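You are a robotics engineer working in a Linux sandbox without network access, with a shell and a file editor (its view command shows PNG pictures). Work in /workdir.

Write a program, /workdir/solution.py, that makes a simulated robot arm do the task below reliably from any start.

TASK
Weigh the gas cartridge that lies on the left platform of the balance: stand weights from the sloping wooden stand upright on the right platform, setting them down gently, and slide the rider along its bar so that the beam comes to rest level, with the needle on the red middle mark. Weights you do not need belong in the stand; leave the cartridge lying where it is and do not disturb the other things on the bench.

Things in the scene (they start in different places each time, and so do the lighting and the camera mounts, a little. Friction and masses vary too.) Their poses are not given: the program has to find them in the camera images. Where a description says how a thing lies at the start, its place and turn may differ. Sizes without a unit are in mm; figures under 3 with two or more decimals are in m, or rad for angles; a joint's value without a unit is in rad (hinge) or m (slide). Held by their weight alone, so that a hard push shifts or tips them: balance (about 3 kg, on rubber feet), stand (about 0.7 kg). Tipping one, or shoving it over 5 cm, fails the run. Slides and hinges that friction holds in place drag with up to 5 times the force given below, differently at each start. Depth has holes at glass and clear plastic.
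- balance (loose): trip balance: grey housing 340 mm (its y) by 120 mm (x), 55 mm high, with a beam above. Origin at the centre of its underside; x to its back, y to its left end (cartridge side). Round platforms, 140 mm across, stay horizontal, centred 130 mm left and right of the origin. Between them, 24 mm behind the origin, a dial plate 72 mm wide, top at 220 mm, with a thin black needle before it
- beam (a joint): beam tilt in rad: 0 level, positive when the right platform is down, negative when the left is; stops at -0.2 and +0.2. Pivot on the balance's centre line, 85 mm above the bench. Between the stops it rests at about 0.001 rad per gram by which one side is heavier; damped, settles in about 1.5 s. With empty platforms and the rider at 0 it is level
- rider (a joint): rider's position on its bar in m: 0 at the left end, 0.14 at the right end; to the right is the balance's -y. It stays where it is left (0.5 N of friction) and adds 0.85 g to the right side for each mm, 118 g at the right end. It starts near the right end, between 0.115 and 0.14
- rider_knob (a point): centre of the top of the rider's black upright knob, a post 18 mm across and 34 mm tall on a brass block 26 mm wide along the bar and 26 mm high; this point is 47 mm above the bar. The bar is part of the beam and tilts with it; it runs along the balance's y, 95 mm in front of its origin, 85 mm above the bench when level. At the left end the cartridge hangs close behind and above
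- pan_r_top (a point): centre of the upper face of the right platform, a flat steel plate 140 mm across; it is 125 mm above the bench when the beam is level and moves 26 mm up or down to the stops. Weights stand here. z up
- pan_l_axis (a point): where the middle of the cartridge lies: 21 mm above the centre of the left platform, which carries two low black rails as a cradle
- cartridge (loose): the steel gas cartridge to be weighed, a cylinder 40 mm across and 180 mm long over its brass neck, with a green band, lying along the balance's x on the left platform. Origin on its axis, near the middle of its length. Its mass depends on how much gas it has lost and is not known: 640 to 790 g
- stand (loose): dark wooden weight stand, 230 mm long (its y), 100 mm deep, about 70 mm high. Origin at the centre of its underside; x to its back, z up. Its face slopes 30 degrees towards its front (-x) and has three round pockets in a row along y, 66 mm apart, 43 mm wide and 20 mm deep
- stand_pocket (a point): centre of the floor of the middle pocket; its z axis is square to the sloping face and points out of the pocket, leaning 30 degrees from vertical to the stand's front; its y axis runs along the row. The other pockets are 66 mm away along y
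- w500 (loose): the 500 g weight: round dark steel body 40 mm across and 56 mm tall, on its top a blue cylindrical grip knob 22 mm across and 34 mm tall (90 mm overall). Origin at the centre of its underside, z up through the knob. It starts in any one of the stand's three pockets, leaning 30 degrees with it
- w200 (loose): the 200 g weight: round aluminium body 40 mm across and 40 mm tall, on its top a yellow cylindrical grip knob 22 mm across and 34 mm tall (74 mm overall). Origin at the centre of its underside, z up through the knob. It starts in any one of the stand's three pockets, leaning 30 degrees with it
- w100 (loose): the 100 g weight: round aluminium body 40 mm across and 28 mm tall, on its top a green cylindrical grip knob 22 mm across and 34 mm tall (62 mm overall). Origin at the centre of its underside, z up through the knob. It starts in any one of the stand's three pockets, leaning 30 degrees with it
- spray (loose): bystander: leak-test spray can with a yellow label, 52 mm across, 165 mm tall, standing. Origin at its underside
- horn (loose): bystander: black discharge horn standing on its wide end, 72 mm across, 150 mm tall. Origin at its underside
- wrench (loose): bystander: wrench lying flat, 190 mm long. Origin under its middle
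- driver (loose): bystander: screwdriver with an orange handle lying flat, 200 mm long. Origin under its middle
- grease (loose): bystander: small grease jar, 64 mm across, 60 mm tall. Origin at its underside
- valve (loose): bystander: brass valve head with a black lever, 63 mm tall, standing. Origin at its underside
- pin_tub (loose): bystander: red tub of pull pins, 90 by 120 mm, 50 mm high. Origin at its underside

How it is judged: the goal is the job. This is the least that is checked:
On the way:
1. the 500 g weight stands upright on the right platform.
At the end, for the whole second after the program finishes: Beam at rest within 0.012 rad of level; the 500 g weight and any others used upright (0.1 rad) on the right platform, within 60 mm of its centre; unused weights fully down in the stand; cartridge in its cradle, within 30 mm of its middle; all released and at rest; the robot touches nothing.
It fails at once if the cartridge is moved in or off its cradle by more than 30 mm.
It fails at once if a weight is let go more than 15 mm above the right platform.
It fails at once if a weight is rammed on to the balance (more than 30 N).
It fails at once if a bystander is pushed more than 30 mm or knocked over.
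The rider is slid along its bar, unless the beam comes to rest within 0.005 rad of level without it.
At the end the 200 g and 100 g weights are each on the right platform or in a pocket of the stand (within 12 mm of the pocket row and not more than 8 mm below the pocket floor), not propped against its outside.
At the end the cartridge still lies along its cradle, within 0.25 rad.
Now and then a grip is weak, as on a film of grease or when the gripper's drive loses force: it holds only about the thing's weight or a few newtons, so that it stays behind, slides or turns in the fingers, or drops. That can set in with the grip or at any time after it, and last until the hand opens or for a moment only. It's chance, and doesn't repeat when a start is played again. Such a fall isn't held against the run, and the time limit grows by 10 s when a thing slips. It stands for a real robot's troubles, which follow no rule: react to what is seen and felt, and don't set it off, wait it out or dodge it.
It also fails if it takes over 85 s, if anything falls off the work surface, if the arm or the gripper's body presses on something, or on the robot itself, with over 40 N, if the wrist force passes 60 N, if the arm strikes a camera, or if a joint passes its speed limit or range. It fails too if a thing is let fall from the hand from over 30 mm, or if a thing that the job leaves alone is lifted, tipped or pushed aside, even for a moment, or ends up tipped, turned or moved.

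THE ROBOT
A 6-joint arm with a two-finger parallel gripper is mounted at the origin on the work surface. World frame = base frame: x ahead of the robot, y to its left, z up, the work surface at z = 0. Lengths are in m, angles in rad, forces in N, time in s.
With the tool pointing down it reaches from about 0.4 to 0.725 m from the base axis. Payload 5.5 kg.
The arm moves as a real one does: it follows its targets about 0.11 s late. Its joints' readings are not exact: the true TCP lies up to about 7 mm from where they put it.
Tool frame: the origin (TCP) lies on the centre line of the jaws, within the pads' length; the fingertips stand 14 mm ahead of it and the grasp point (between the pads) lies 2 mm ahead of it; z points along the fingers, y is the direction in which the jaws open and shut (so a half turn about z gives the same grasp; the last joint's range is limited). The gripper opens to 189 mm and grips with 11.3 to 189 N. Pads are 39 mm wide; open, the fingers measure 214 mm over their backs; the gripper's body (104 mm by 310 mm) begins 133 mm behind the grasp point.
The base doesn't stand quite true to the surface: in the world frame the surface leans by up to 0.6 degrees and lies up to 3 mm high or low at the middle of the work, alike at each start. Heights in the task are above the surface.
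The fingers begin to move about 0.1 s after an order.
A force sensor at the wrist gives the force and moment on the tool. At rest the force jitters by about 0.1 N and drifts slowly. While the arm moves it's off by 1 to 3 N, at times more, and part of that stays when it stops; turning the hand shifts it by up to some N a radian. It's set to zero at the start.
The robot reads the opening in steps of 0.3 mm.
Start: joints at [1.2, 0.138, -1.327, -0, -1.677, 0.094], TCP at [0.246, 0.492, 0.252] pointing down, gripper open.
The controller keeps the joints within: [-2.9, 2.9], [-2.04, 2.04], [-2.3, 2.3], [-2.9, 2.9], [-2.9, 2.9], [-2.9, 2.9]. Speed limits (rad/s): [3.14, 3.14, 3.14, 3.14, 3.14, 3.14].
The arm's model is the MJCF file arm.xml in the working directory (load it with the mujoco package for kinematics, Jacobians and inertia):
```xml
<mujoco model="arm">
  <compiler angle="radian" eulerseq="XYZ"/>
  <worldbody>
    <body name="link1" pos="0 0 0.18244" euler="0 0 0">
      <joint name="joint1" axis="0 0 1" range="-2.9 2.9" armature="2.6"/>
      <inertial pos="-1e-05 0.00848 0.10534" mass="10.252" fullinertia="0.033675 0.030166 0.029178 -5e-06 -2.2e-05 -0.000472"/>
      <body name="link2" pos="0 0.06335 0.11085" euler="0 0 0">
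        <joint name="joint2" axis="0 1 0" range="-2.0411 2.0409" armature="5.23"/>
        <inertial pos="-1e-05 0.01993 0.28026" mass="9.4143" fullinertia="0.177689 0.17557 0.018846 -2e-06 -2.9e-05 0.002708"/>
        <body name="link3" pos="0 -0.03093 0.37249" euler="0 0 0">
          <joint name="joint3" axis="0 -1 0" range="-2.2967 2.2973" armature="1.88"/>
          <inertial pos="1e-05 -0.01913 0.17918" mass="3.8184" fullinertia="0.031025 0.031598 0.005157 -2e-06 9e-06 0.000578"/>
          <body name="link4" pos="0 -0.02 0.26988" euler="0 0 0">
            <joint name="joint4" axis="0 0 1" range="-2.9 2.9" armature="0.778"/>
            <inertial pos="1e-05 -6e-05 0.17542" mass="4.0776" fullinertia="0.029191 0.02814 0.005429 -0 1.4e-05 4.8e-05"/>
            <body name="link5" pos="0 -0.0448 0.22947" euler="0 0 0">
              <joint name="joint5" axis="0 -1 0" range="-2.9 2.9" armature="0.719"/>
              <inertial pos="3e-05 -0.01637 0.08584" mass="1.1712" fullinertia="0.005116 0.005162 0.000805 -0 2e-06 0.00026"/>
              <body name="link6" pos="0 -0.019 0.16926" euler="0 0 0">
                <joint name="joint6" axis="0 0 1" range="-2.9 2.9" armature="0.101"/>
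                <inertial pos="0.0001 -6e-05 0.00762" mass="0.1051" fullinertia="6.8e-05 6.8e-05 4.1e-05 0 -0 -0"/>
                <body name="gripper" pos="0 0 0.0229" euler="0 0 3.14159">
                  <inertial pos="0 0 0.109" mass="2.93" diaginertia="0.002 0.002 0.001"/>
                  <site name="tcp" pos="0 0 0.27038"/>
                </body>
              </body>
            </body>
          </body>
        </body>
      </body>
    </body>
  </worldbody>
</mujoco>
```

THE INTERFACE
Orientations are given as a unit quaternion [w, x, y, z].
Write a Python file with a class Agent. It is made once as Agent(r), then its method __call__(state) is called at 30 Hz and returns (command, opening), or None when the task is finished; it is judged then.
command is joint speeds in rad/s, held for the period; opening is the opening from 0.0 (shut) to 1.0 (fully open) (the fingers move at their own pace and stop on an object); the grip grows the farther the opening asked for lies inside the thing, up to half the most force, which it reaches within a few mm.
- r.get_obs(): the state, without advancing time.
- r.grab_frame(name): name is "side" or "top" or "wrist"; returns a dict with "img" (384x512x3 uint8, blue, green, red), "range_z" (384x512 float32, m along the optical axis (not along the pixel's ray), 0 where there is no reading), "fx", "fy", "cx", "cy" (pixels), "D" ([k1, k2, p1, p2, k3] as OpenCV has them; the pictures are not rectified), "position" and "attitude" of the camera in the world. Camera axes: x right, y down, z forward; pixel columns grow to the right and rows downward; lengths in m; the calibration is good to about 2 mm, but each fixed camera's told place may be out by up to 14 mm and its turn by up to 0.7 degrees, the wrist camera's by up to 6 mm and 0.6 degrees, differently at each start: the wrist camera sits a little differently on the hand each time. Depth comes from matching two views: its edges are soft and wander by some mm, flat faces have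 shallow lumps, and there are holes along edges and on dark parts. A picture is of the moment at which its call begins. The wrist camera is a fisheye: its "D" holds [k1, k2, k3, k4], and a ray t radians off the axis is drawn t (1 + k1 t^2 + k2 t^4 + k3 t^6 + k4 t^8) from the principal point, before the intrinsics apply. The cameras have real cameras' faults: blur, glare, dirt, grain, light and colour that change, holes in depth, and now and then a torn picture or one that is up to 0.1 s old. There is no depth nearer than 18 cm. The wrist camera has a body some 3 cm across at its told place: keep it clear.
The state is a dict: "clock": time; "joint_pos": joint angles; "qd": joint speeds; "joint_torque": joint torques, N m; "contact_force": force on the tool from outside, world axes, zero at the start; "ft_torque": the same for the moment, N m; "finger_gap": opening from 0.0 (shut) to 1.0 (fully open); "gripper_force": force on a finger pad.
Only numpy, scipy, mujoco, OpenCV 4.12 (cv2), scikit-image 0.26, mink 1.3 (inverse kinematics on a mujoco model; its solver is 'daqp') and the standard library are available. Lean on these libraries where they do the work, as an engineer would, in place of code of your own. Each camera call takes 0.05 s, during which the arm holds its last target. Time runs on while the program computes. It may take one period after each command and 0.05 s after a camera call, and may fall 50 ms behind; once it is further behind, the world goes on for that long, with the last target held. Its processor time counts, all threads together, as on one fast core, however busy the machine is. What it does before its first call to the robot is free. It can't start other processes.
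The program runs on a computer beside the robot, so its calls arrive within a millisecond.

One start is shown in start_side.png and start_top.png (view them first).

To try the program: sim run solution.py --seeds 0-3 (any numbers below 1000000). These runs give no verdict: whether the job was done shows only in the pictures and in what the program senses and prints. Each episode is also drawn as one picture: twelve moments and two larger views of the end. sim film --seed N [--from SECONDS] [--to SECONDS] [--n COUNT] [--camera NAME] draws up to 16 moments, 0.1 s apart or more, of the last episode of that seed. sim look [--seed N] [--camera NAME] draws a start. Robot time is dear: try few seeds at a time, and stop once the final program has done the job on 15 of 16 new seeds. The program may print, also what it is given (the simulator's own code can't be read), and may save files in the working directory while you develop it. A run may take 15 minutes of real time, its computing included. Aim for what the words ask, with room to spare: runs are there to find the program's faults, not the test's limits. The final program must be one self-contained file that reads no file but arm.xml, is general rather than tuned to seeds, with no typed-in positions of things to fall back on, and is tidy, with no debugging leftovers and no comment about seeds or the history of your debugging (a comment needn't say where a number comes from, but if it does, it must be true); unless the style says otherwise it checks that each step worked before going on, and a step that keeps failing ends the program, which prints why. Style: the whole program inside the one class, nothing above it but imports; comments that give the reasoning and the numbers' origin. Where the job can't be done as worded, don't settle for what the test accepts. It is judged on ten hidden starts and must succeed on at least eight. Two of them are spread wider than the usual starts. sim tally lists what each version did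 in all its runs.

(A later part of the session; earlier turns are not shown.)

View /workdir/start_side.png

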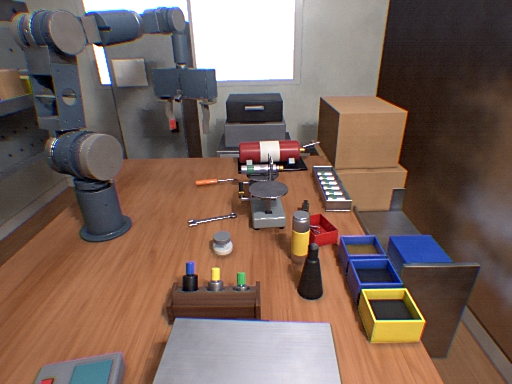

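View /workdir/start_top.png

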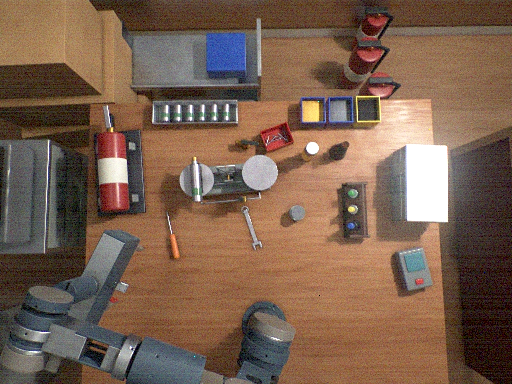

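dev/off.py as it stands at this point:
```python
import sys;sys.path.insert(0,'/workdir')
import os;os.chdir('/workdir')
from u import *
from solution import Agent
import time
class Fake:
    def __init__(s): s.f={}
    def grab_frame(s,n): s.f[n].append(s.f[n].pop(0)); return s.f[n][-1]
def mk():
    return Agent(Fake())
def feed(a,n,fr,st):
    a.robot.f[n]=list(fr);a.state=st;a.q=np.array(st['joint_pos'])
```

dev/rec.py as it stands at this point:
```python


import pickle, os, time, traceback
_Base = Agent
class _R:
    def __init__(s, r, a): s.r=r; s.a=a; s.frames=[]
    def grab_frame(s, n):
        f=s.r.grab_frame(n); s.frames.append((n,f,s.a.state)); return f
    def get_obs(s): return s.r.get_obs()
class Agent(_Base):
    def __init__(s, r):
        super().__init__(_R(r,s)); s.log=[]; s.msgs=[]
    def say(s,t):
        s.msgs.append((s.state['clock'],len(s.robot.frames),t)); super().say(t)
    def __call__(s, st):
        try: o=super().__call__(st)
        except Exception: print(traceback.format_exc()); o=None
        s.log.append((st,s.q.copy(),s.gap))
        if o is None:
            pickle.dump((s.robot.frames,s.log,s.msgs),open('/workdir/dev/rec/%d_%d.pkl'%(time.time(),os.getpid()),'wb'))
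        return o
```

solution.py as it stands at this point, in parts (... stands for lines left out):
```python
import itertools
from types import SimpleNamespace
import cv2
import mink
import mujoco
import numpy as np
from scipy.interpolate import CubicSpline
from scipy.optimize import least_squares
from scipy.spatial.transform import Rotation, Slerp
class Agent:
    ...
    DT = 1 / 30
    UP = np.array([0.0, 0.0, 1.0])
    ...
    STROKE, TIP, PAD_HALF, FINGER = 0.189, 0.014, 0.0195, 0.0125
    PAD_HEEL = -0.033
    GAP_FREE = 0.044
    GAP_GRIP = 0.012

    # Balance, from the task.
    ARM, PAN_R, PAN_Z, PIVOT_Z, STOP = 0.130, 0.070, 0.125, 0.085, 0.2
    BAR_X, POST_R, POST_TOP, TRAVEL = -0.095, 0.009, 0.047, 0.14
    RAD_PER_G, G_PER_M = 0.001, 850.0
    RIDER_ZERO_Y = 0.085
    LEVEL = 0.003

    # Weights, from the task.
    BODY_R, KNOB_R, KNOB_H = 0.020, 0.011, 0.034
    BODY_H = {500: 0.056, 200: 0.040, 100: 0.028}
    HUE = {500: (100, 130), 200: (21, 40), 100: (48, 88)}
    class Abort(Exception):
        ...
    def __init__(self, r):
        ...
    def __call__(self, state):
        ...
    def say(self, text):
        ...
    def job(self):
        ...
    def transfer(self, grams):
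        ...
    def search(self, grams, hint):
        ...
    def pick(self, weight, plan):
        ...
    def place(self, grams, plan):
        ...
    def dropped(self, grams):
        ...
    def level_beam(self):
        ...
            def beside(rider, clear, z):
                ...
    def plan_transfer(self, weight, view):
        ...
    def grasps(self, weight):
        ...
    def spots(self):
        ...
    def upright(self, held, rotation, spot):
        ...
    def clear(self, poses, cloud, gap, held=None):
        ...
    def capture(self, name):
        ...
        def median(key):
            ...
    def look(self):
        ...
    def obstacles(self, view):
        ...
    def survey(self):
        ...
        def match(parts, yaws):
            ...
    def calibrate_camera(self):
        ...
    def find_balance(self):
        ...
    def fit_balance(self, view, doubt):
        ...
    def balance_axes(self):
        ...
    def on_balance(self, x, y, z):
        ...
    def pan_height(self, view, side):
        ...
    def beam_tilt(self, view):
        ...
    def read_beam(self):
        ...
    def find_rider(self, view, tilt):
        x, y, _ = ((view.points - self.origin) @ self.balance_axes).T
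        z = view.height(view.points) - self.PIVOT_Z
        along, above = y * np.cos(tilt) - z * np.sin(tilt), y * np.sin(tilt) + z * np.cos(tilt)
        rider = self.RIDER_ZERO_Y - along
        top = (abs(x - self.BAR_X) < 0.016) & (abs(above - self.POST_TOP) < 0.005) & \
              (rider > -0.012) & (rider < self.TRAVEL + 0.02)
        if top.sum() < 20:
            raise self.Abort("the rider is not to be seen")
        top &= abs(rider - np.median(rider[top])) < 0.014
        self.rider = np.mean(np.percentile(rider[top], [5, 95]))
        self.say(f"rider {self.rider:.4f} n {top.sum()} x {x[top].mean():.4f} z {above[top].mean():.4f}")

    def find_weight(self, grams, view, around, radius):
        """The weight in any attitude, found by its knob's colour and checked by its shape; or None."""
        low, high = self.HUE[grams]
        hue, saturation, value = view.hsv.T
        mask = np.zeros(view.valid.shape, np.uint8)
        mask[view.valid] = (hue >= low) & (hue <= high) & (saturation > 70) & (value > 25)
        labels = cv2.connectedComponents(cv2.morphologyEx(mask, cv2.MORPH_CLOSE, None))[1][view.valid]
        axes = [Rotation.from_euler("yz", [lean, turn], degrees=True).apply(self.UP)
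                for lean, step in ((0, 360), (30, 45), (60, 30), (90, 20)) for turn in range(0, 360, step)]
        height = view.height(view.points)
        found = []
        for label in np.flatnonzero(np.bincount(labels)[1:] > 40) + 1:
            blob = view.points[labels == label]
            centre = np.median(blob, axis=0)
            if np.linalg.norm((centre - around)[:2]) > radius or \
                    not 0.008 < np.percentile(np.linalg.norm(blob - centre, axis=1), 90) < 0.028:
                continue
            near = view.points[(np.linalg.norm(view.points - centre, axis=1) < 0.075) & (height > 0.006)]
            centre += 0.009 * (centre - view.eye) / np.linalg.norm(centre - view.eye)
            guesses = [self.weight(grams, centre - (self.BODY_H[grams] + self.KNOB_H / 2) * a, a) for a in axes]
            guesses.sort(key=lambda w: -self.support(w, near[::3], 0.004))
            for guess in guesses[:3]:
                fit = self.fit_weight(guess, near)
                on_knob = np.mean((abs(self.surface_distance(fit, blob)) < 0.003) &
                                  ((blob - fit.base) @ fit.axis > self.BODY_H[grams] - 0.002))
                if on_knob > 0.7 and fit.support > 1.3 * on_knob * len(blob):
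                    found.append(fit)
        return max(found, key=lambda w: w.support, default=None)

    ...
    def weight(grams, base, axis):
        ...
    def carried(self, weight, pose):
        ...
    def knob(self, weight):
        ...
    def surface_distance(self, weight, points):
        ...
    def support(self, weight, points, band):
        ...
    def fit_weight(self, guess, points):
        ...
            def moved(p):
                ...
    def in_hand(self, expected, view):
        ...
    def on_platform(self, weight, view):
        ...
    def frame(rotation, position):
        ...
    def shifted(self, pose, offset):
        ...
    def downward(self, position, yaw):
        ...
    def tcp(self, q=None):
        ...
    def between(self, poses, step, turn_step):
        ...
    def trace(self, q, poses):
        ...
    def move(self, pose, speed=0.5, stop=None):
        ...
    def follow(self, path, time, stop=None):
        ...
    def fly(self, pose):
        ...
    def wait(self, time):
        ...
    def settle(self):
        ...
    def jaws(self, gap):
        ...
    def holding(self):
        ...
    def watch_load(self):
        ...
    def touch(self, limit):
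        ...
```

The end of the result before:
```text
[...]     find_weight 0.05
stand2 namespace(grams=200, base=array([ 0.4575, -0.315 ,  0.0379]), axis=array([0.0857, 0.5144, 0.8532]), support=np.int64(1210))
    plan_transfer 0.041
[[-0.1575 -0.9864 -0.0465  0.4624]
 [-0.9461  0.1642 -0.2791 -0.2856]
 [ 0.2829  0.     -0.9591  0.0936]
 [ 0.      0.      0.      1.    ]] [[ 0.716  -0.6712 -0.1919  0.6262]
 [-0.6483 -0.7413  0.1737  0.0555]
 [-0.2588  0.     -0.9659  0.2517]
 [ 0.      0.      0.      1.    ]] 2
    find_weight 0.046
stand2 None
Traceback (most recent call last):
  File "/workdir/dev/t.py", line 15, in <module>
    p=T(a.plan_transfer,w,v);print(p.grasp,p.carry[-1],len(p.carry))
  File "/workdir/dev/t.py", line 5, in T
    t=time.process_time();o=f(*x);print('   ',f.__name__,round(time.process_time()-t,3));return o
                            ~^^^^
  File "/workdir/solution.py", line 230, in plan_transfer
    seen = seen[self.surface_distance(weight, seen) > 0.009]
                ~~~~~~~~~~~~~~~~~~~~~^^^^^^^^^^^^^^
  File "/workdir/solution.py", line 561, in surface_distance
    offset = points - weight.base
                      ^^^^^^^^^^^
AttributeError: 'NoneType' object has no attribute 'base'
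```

```bash
cd /workdir/dev; cat > t.py <<'E'
from off import *
d=pickle.load(open('dev/p0.pkl','rb'));F,log=pickle.load(open('dev/p1.pkl','rb'))
a=mk();feed(a,'top',[d['top']],d['st']);feed(a,'wrist',[d['wrist']],d['st'])
a.survey();a.calibrate_camera()
def V(n): feed(a,'wrist',F[n][:2],F[n][2]);return a.capture('wrist')
v=V('over0');a.tilt=-.2;a.fit_balance(v,.04)
im=np.full((900,1500,3),255,np.uint8)
for j,n in enumerate(('over0','over90','low90')):
  v=V(n);L=(v.points-a.origin)@a.balance_axes;k=(abs(L[:,0]+.095)<.04)&(abs(L[:,1]+.04)<.04)&(L[:,2]>.05)
  col=cv2.cvtColor(v.hsv[None],cv2.COLOR_HSV2BGR)[0]
  for x,c in zip(L[k],col[k]):
    cv2.circle(im,(int(250+500*j+(x[0]+.095)*5000),int(200+(x[1]+.04)*5000)),2,c.tolist(),-1)
    cv2.circle(im,(int(250+500*j+(x[0]+.095)*5000),int(850-(x[2]-.07)*5000)),2,c.tolist(),-1)
  cv2.line(im,(250+500*j,0),(250+500*j,900),(255,0,0))
cv2.imwrite('m.png',im)
v=V('stand2')
h=np.zeros((384,512,3),np.uint8);h[v.valid]=v.hsv
print(h[120:165:3,240:290:3,0]);print(h[120:165:3,240:290:3,1])
E
python t.py
```

View /workdir/m.png

```text
[  0.0 s] balance 0.84 [0.589 0.171 0.   ] 0.21
[  0.0 s] stand 0.90 [ 0.511 -0.303  0.   ] -1.70
[  0.0 s] camera [[-0.0034, -0.0039, 0.0009], [-0.0037, -0.0041, -0.0011]]
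[  1.6 s] span 0.0002
[[10 10 11  9  9  0 15 20 20 45 20  8 11 10 12  8  8]
 [ 9 11 10 12 15 40 66 69 69 66 60 15 15  8  9  9  9]
 [ 8  9 12 30 60 73 71 73 72 72 69 66 15 11 12 11 11]
 [ 8 10 30 66 75 69 71 73 78 72 72 72 50 12 13  9 11]
 [10 15 60 66 70 70 69 69 70 73 72 72 73  0 13  9  9]
 [ 7 10 75 66 69 66 67 67 67 68 70 73 75 60  0 11 11]
 [12 20 75 72  0 65 65 64 66 66 68 70 73 68 12 12 10]
 [ 8 18 53  0 64 64 64 64 64 64 68 73 77 68 18 12  8]
 [10 10  0  0 65 66 65 65 65 64 68 73 75 50 10 12 10]
 [11  9  0  0 67 66 66 65 65 65 66 75 68 12 10 12  9]
 [ 9  0  0 61 66 66 65 66 65 66  0 60 18 10  9  9 10]
 [ 9  9  0 55 64 65 66 66 66  0  0 10  9  9  9 11  9]
 [10 10  0  0 62 65 66 66 64  0 24  9  9  9 10 11  9]
 [13 12 12  0  0 58 62 62  0 32 12 11 10  9 10 12 11]
 [10  9 11 11 12  0 30 28 16 10 11 11 12 11  9  9  9]]
[[ 58  59  55  45  35   0  29  21  22  15  21  22  49  58  61  58  54]
 [ 62  61  45  31  25  11  14  19  18  17  16  14  34  48  59  57  57]
 [ 54  53  32  14  11  18  21  23  25  25  23  19  16  44  60  57  58]
 [ 53  31   9  15  17  21  26  27  30  28  26  21   7  35  54  60  60]
 [ 46  22   9  15  20  29  39  42  45  37  28  24  13   0  47  56  61]
 [ 49  16  12  16  22  40  52  61  59  52  37  23  18   6   0  61  65]
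 [ 50  14  12  16   0  61  78  76  72  64  44  22  16  10  21  57  61]
 [ 54  22  12   0  53 102 104 108  93  76  44  22  17   9  26  59  55]
 [ 54  40   0   0  94 106 111 109 101  89  40  17  14   9  48  53  54]
 [ 59  57   0   0 107 108 114 113 101  92  43  15   9  21  52  57  56]
 [ 61   0   0  79 110 111 116 114 108  96   0   7  17  53  61  58  58]
 [ 63  61   0  79 113 116 120 114 110   0   0  29  61  61  61  60  58]
 [ 64  63   0   0  92 113 115 113 106   0  58  61  62  59  62  59  55]
 [ 66  66  65   0   0  81  94  92   0  55  62  60  60  56  58  57  56]
 [ 63  65  66  64  59   0  49  54  60  60  65  65  64  63  60  61  60]]
```

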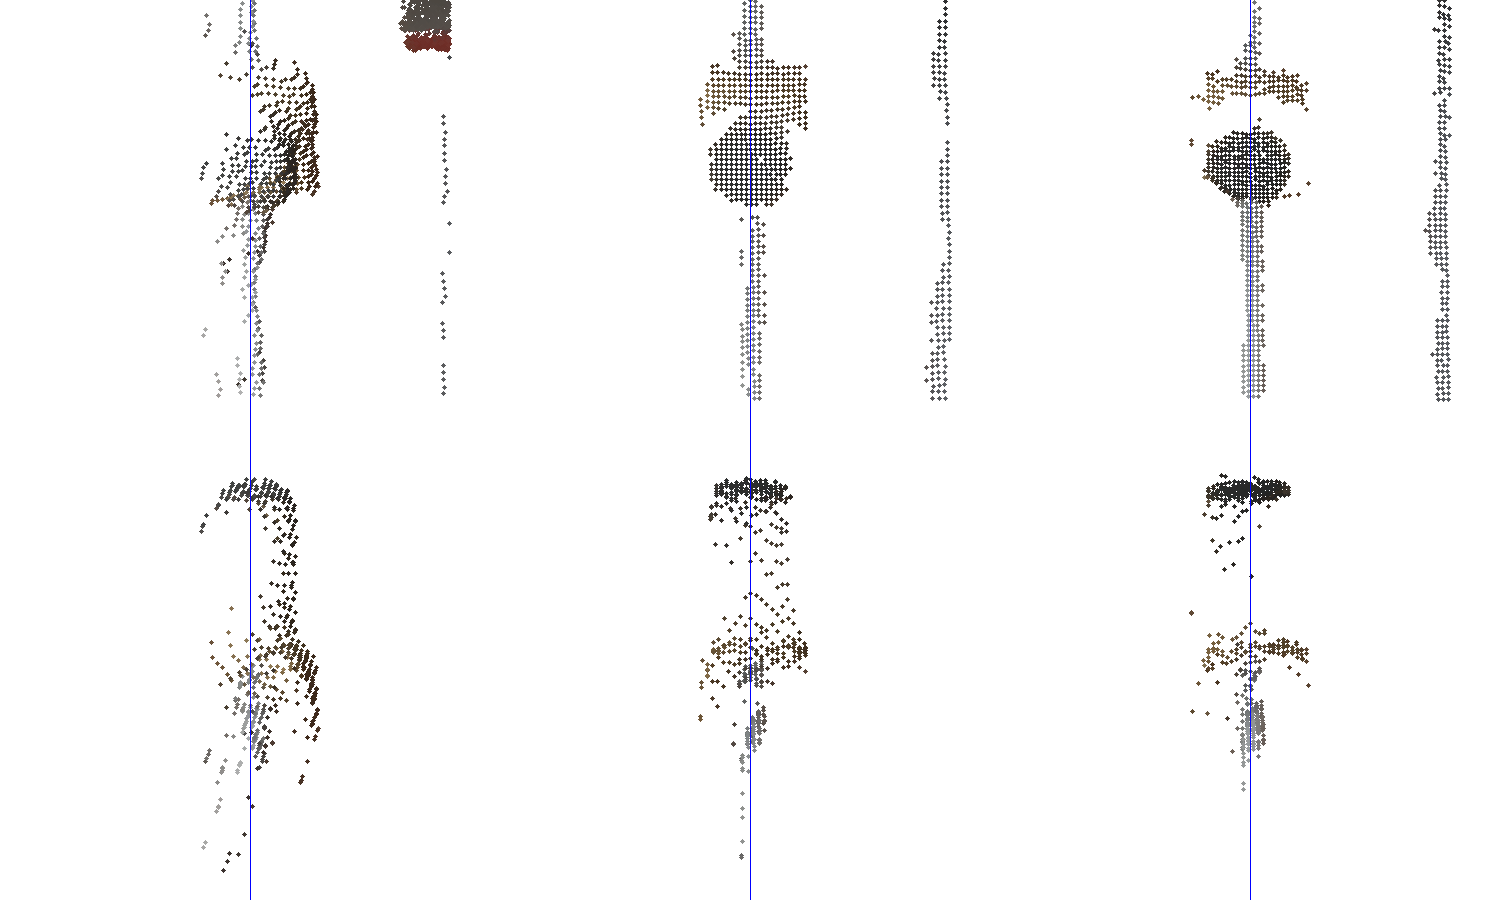

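```bash
cd /workdir; python - <<'E'
s=open('solution.py').read()
s=s.replace("along, above = y * np.cos(tilt) - z * np.sin(tilt), y * np.sin(tilt) + z * np.cos(tilt)","along, above = y * np.cos(tilt) + z * np.sin(tilt), z * np.cos(tilt) - y * np.sin(tilt)")
s=s.replace("                if on_knob > 0.7 and","                self.say(f'  cand {grams} blob {len(blob)} on {on_knob:.2f} sup {fit.support} {np.round(fit.base,4)} {np.round(fit.axis,2)}')\n                if on_knob > 0.7 and")
open('solution.py','w').write(s)
E
cd dev; cat > t.py <<'E'
from off import *
d=pickle.load(open('dev/p0.pkl','rb'));F,log=pickle.load(open('dev/p1.pkl','rb'))
a=mk();feed(a,'top',[d['top']],d['st']);feed(a,'wrist',[d['wrist']],d['st'])
a.survey();a.calibrate_camera()
def V(n): feed(a,'wrist',F[n][:2],F[n][2]);return a.capture('wrist')
v=V('over0');a.tilt=-.2;a.fit_balance(v,.04);a.find_rider(v,-.2)
for n in('stand','stand2','stand3'):
  v=V(n);print(n)
  for g in(500,200,100):
    w=a.find_weight(g,v,a.stand,.4)
E
python t.py
```

```text
[  0.0 s] balance 0.84 [0.589 0.171 0.   ] 0.21
[  0.0 s] stand 0.90 [ 0.511 -0.303  0.   ] -1.70
[  0.0 s] camera [[-0.0034, -0.0039, 0.0009], [-0.0037, -0.0041, -0.0011]]
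[  1.6 s] span 0.0002
[  1.6 s] rider 0.1403 n 143 x -0.0931 z 0.0466
stand
[ 10.1 s]   cand 500 blob 483 on 1.00 sup 1076 [ 0.5879 -0.3334  0.0382] [0.09 0.48 0.87]
[ 10.1 s]   cand 500 blob 483 on 1.00 sup 1078 [ 0.5884 -0.3337  0.0383] [0.08 0.49 0.87]
[ 10.1 s]   cand 500 blob 483 on 1.00 sup 1077 [ 0.5878 -0.3335  0.0382] [0.09 0.49 0.87]
[ 10.1 s]   cand 200 blob 382 on 1.00 sup 967 [ 0.4574 -0.3136  0.0366] [0.08 0.46 0.88]
[ 10.1 s]   cand 200 blob 382 on 1.00 sup 960 [ 0.4582 -0.3138  0.0363] [0.07 0.46 0.88]
[ 10.1 s]   cand 200 blob 382 on 0.71 sup 12 [ 0.4566 -0.3476  0.0794] [0.12 0.97 0.22]
[ 10.1 s]   cand 100 blob 327 on 1.00 sup 793 [ 0.5241 -0.3244  0.0375] [0.06 0.5  0.87]
[ 10.1 s]   cand 100 blob 327 on 1.00 sup 790 [ 0.5244 -0.3243  0.0376] [0.06 0.49 0.87]
[ 10.1 s]   cand 100 blob 327 on 0.83 sup -89 [ 0.5479 -0.3442  0.0639] [-0.37  0.85  0.37]
stand2
[ 11.5 s]   cand 500 blob 649 on 1.00 sup 1453 [ 0.5893 -0.3324  0.0379] [0.08 0.47 0.88]
[ 11.5 s]   cand 500 blob 649 on 1.00 sup 1450 [ 0.5896 -0.3326  0.038 ] [0.07 0.48 0.88]
[ 11.5 s]   cand 500 blob 649 on 1.00 sup 1452 [ 0.5895 -0.3325  0.038 ] [0.08 0.48 0.88]
[ 11.5 s]   cand 500 blob 46 on 0.28 sup 207 [ 0.9025 -0.363   0.0193] [-0.22  0.94  0.26]
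[ 11.5 s]   cand 500 blob 46 on 0.26 sup 204 [ 0.9114 -0.3606  0.0189] [-0.35  0.9   0.27]
[ 11.5 s]   cand 500 blob 46 on 0.30 sup 126 [ 0.9064 -0.3446  0.0013] [-0.3   0.71  0.64]
[ 11.5 s]   cand 200 blob 465 on 0.98 sup 1210 [ 0.4575 -0.315   0.0379] [0.09 0.51 0.85]
[ 11.5 s]   cand 200 blob 465 on 0.74 sup 393 [ 0.4842 -0.3323  0.0974] [-0.37  0.92 -0.08]
[ 11.5 s]   cand 200 blob 465 on 0.98 sup 1204 [ 0.4577 -0.3152  0.038 ] [0.08 0.52 0.85]
[ 11.5 s]   cand 100 blob 353 on 0.91 sup 370 [ 0.4983 -0.3277  0.0874] [ 0.73  0.68 -0.1 ]
[ 11.5 s]   cand 100 blob 353 on 0.93 sup 392 [ 0.4906 -0.3175  0.0823] [0.9  0.44 0.02]
[ 11.5 s]   cand 100 blob 353 on 0.86 sup 312 [ 0.5465 -0.3373  0.085 ] [-0.44  0.9  -0.04]
stand3
[ 12.9 s]   cand 500 blob 356 on 1.00 sup 707 [ 0.5901 -0.3317  0.0376] [0.08 0.48 0.87]
[ 12.9 s]   cand 500 blob 356 on 1.00 sup 711 [ 0.5899 -0.332   0.0377] [0.08 0.48 0.87]
[ 12.9 s]   cand 500 blob 356 on 0.72 sup 222 [ 0.5551 -0.361   0.0877] [0.5  0.83 0.25]
[ 12.9 s]   cand 200 blob 222 on 0.97 sup 648 [ 0.4584 -0.312   0.0368] [0.09 0.49 0.87]
[ 12.9 s]   cand 200 blob 222 on 0.86 sup 249 [ 0.4914 -0.3268  0.0968] [-0.52  0.85 -0.09]
[ 12.9 s]   cand 200 blob 222 on 0.83 sup 171 [ 0.4616 -0.3345  0.0988] [ 0.03  0.99 -0.13]
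[ 12.9 s]   cand 100 blob 190 on 0.93 sup 204 [ 0.4921 -0.3184  0.0847] [ 0.86  0.5  -0.07]
[ 12.9 s]   cand 100 blob 190 on 0.93 sup 214 [ 0.5382 -0.3379  0.0901] [-0.27  0.95 -0.19]
[ 12.9 s]   cand 100 blob 190 on 0.91 sup 184 [ 0.4994 -0.3272  0.0867] [ 0.69  0.72 -0.12]
```

```bash
cd /workdir; python - <<'E'
s=open('solution.py').read()
s=s.replace("RIDER_ZERO_Y = 0.085","RIDER_ZERO_Y = 0.07")
s=s.replace("""            centre += 0.009 * (centre - view.eye) / np.linalg.norm(centre - view.eye)
            guesses = [self.weight(grams, centre - (self.BODY_H[grams] + self.KNOB_H / 2) * a, a) for a in axes]
""","""            ray = (centre - view.eye) / np.linalg.norm(centre - view.eye)
            guesses = [self.weight(grams, centre + (0.009 + 0.008 * (a @ ray) ** 2) * ray
                                   - (self.BODY_H[grams] + self.KNOB_H / 2) * a, a) for a in axes]
""")
open('solution.py','w').write(s)
E
cd dev; python t.py | grep "cand 100"; cd ..; sed -i '/  cand {grams}/d' solution.py
cat > dev/go.sh <<'E'
cd /workdir; cat solution.py dev/rec.py $2 > dev/run.py; sim run dev/run.py --seeds $1
E
bash dev/go.sh 1
```

```text
[ 10.1 s]   cand 100 blob 327 on 1.00 sup 790 [ 0.5244 -0.3243  0.0375] [0.06 0.5  0.87]
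[ 10.1 s]   cand 100 blob 327 on 1.00 sup 788 [ 0.5241 -0.3244  0.0376] [0.06 0.5  0.86]
[ 10.1 s]   cand 100 blob 327 on 0.84 sup -112 [ 0.5477 -0.3441  0.0632] [-0.36  0.85  0.38]
[ 11.5 s]   cand 100 blob 353 on 1.00 sup 1007 [ 0.5245 -0.3229  0.0376] [0.06 0.48 0.88]
[ 11.5 s]   cand 100 blob 353 on 1.00 sup 1014 [ 0.5247 -0.3233  0.0377] [0.06 0.48 0.87]
[ 11.5 s]   cand 100 blob 353 on 0.91 sup 365 [ 0.499  -0.3271  0.0881] [ 0.72  0.68 -0.12]
[ 12.9 s]   cand 100 blob 190 on 1.00 sup 591 [ 0.5241 -0.3225  0.0369] [0.07 0.49 0.87]
[ 12.9 s]   cand 100 blob 190 on 0.99 sup 589 [ 0.5243 -0.3227  0.0371] [0.06 0.49 0.87]
[ 12.9 s]   cand 100 blob 190 on 0.93 sup 208 [ 0.4911 -0.3171  0.0844] [ 0.88  0.47 -0.06]
seed 1: stopped at 36.40 s: the program stopped with an error, or used up its computing time (36.4 s, 0.38 s of it while the program computed)
  peaks (forces smoothed over 0.04 s; joint_speed as a share of its limit): {'wrist_N': 8.19, 'joint_speed': 0.46}
  printed:
    Traceback (most recent call last):
      File "/workdir/dev/run.py", line 751, in __call__
        pickle.dump((s.robot.frames,s.log,s.msgs),open('/workdir/dev/rec/%d_%d.pkl'%(time.time(),os.getpid()),'wb'))
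        ~~~~~~~~~~~^^^^^^^^^^^^^^^^^^^^^^^^^^^^^^^^^^^^^^^^^^^^^^^^^^^^^^^^^^^^^^^^^^^^^^^^^^^^^^^^^^^^^^^^^^^^^^^^^
    OSError: [Errno 27] File too large
    [  0.0 s] balance 0.85 [0.589 0.171 0.   ] 0.21
    [  0.0 s] stand 0.91 [ 0.511 -0.303  0.   ] -1.70
    [  0.0 s] camera [[-0.0036, -0.004, 0.0006], [-0.0039, -0.0038, -0.001]]
    [  2.4 s] span 0.0006
    [  2.4 s] pans 0.09965864958508305 0.15140626481435462
    [  2.4 s] rider 0.1262 n 83 x -0.0913 z 0.0463
    [  2.4 s] balance [0.60582413 0.15655404 0.00288564] 0.181 tilt -0.2004 rider 0.1262
    [  4.2 s] check pan None base 0.0358 off 0.3659 axis [0.048 0.492 0.869] n 1218
    [  7.3 s] in hand knob [-0.0017  0.0001  0.0069] axis [-0.267 -0.006 -0.964] n 2002
    [  8.2 s] in hand knob [-0.0017 -0.0002  0.0064] axis [-0.251 -0.013 -0.968] n 2006
    [ 12.3 s] in hand knob [-0.0015  0.0001  0.0069] axis [-0.262 -0.004 -0.965] n 1891
    [ 15.3 s] check pan 0.14634236013436303 base 0.1463 off 0.0298 axis [-0.031 -0.015  0.999] n 1512
    [ 15.3 s] the 500 g weight stands on the platform
    [ 15.5 s] pans None 0.14632984048283695
    [ 15.8 s] pans None 0.14631154240706723
    [ 15.8 s] beam at -0.1647 rad: the 200 g weight is needed
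    [ 17.5 s] check pan None base 0.0352 off 0.3842 axis [0.082 0.492 0.867] n 962
    [ 20.6 s] in hand knob [-0.0017  0.0001  0.0071] axis [-0.257  0.021 -0.966] n 1652
    [ 21.9 s] in hand knob [-0.0021  0.0002  0.007 ] axis [-0.251  0.024 -0.968] n 1629
    [ 25.1 s] in hand knob [-0.0019 -0.0001  0.0071] axis [-0.263  0.041 -0.964] n 1634
    [ 29.1 s] check pan 0.12043356839831225 base 0.1204 off 0.0281 axis [-0.019 -0.014  1.   ] n 1168
    [ 29.1 s] the 200 g weight stands on the platform
    [ 31.6 s] pans 0.1307562799791495 0.12037980229986721
    [ 32.0 s] pans 0.13074241500417363 0.12037302393218477
    [ 32.0 s] rider 0.1250 n 201 x -0.0932 z 0.0466
    [ 32.0 s] beam at +0.0399 rad, rider at 125.0 mm
    [ 35.9 s] pans 0.12543194825677545 0.12575851892950554
    [ 36.2 s] pans 0.1254351319867209 0.12576708411228807
    [ 36.2 s] rider 0.0774 n 54 x -0.0885 z 0.0461
    [ 36.2 s] beam at -0.0013 rad, rider at 77.4 mm
    [ 36.2 s] beam level (-0.0013 rad): the cartridge weighs 767 g
seed 1 drawn, picture: /workdir/pics/film_3_1.png
1 run
```

View /workdir/pics/film_3_1.png

```bash
cd /workdir; ls -la dev/rec; rm dev/rec/*; python - <<'E'
s=open('dev/rec.py').read()
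s=s.replace("            pickle.dump((s.robot.frames,","            fr=[(n,dict(f,range_z=np.uint16(np.clip(f['range_z'],0,3)*2e4)),t) for n,f,t in s.robot.frames[1::3]]\n            tag='%d_%d'%(time.time(),os.getpid());print('rec',tag)\n            pickle.dump((fr,").replace("%d_%d.pkl'%(time.time(),os.getpid())","%s.pkl'%tag").replace("len(s.robot.frames),t","len(s.robot.frames)//3,t")
open('dev/rec.py','w').write(s)
E
cat >> dev/off.py <<'E'
def load(tag):
    fr,log,msgs=pickle.load(open('/workdir/dev/rec/%s.pkl'%tag,'rb'))
    return [(n,dict(f,range_z=np.float32(f['range_z'])/2e4),t) for n,f,t in fr],log,msgs
E
bash dev/go.sh 2-5
```

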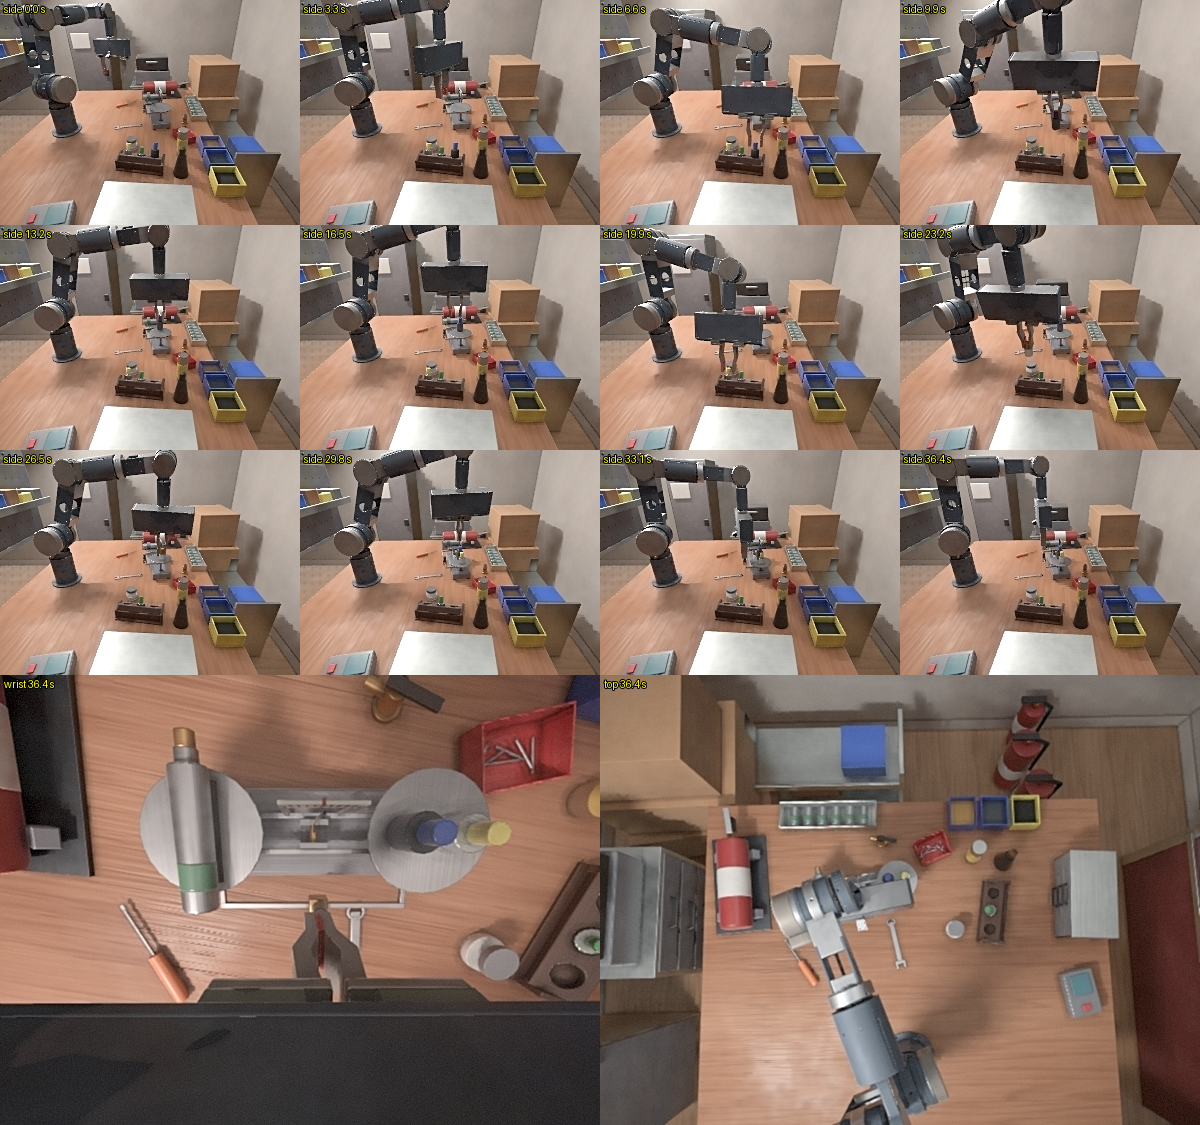

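```text
total 65544
drwxr-xr-x 2 agent agent     4096 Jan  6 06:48 .
drwxr-xr-x 3 agent agent     4096 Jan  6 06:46 ..
-rw-r--r-- 1 agent agent 67108864 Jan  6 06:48 1799218113_3247.pkl
seed 2: ran (3.61 s, 0.26 s of it while the program computed)
  peaks (forces smoothed over 0.04 s; joint_speed as a share of its limit): {'wrist_N': 3.93, 'joint_speed': 0.31}
  printed:
    [  0.0 s] balance 0.82 [0.529 0.171 0.   ] -0.21
    [  0.0 s] stand 0.81 [ 0.529 -0.291  0.   ] -1.70
    [  0.0 s] camera [[-0.006, 0.0012, 0.0015], [-0.0047, 0.001, 0.0023]]
    [  2.2 s] span 0.0007
    [  2.2 s] pans 0.09987643684737657 0.15162214388555112
    [  2.2 s] giving up: the rider is not to be seen
    rec 1799218141_7014
seed 3: ran (33.07 s, 0.27 s of it while the program computed)
  peaks (forces smoothed over 0.04 s; joint_speed as a share of its limit): {'wrist_N': 9.31, 'joint_speed': 0.42}
  printed:
    [  0.0 s] balance 0.82 [0.577 0.069 0.   ] 0.00
    [  0.0 s] stand 0.87 [ 0.553 -0.321  0.   ] -1.44
    [  0.0 s] camera [[-0.0018, 0.0, -0.002], [-0.0004, 0.0009, -0.0022]]
    [  2.5 s] span 0.0001
    [  2.5 s] pans 0.09955310664240263 0.15121137408450672
    [  2.5 s] rider 0.1190 n 51 x -0.0880 z 0.0460
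    [  2.5 s] balance [0.58321673 0.08062975 0.00317239] 0.031 tilt -0.2000 rider 0.1190
    [  4.1 s] check pan None base 0.0363 off 0.2564 axis [-0.049  0.51   0.859] n 1161
    [  7.4 s] in hand knob [-0.0023 -0.0008  0.0067] axis [-0.249 -0.006 -0.969] n 1678
    [  8.3 s] in hand knob [-0.0023 -0.0015  0.0063] axis [-0.247 -0.016 -0.969] n 1874
    [ 11.3 s] in hand knob [-0.0022 -0.0005  0.0069] axis [-0.251 -0.01  -0.968] n 1910
    [ 14.5 s] check pan 0.13841511831915215 base 0.1382 off 0.0307 axis [-0.007 -0.011  1.   ] n 1408
    [ 14.5 s] the 500 g weight stands on the platform
    [ 14.7 s] pans None 0.13840820497001463
    [ 15.1 s] pans None 0.13836190653400807
    [ 15.1 s] beam at -0.1030 rad: the 100 g weight is needed
    [ 18.3 s] check pan 0.13851069574165678 base 0.0352 off 0.2450 axis [-0.101  0.487  0.867] n 725
    [ 21.4 s] in hand knob [-0.0025 -0.0006  0.0069] axis [-0.251 -0.021 -0.968] n 1336
    [ 22.7 s] in hand knob [-0.0024 -0.0004  0.0072] axis [-0.241  0.025 -0.97 ] n 1352
    [ 25.7 s] in hand knob [-0.0027 -0.0004  0.008 ] axis [-0.182  0.032 -0.983] n 1259
    [ 29.1 s] check pan 0.12543699506149814 base 0.1251 off 0.0292 axis [-0.006 -0.004  1.   ] n 1066
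    [ 29.1 s] the 100 g weight stands on the platform
    [ 31.2 s] pans 0.12540421722197204 0.12540804659968796
    [ 31.6 s] pans 0.12545780802003018 0.12541083071428075
    [ 31.6 s] rider 0.1176 n 182 x -0.0926 z 0.0465
    [ 31.6 s] beam at +0.0002 rad, rider at 117.6 mm
    [ 31.6 s] beam level (+0.0002 rad): the cartridge weighs 700 g
    rec 1799218224_7008
seed 4: ran (6.63 s, 0.87 s of it while the program computed)
  peaks (forces smoothed over 0.04 s; joint_speed as a share of its limit): {'wrist_N': 3.96, 'joint_speed': 0.31}
  printed:
    [  0.0 s] balance 0.82 [0.571 0.201 0.   ] -0.21
    [  0.0 s] stand 0.88 [ 0.487 -0.393  0.   ] -1.83
    [  0.0 s] camera [[0.0002, -0.0002, 0.0057], [0.0004, 0.0005, 0.0036]]
    [  2.1 s] span 0.0002
    [  2.1 s] pans 0.0993677387356712 0.15101316842539064
    [  2.1 s] rider 0.1202 n 143 x -0.0946 z 0.0466
    [  2.1 s] balance [0.59053705 0.20443866 0.00390954] -0.165 tilt -0.2000 rider 0.1202
    [  4.6 s] check pan None base 0.0820 off 0.5271 axis [-0.25   0.968 -0.014] n 269
    [  4.6 s] giving up: no free way to take the 500 g weight
    rec 1799218148_7011
seed 5: stopped at 7.05 s: the force at the wrist passed 60 N (7.05 s, 0.28 s of it while the program computed)
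  peaks (forces smoothed over 0.04 s; joint_speed as a share of its limit): {'wrist_N': 68.64, 'joint_speed': 0.31}
  printed:
    [  0.0 s] balance 0.83 [0.571 0.141 0.   ] -0.10
    [  0.0 s] stand 0.87 [ 0.559 -0.267  0.   ] -1.57
    [  0.0 s] camera [[0.0018, 0.0018, 0.0029], [0.0045, 0.0022, -0.0215]]
    [  2.3 s] span -0.0010
    [  2.3 s] pans 0.09925002021141764 0.15074361398495006
    [  2.3 s] rider 0.1150 n 40 x -0.0887 z 0.0456
    [  2.3 s] balance [ 0.57991452  0.14151356 -0.00708743] -0.089 tilt -0.1994 rider 0.1150
    [  4.1 s] check pan None base 0.0354 off 0.2791 axis [-0.006  0.507  0.862] n 1182
seed 2 drawn, picture: /workdir/pics/film_7_2.png
seed 3 drawn, picture: /workdir/pics/film_7_3.png
seed 4 drawn, picture: /workdir/pics/film_7_4.png
seed 5 drawn, picture: /workdir/pics/film_7_5.png
4 run
```

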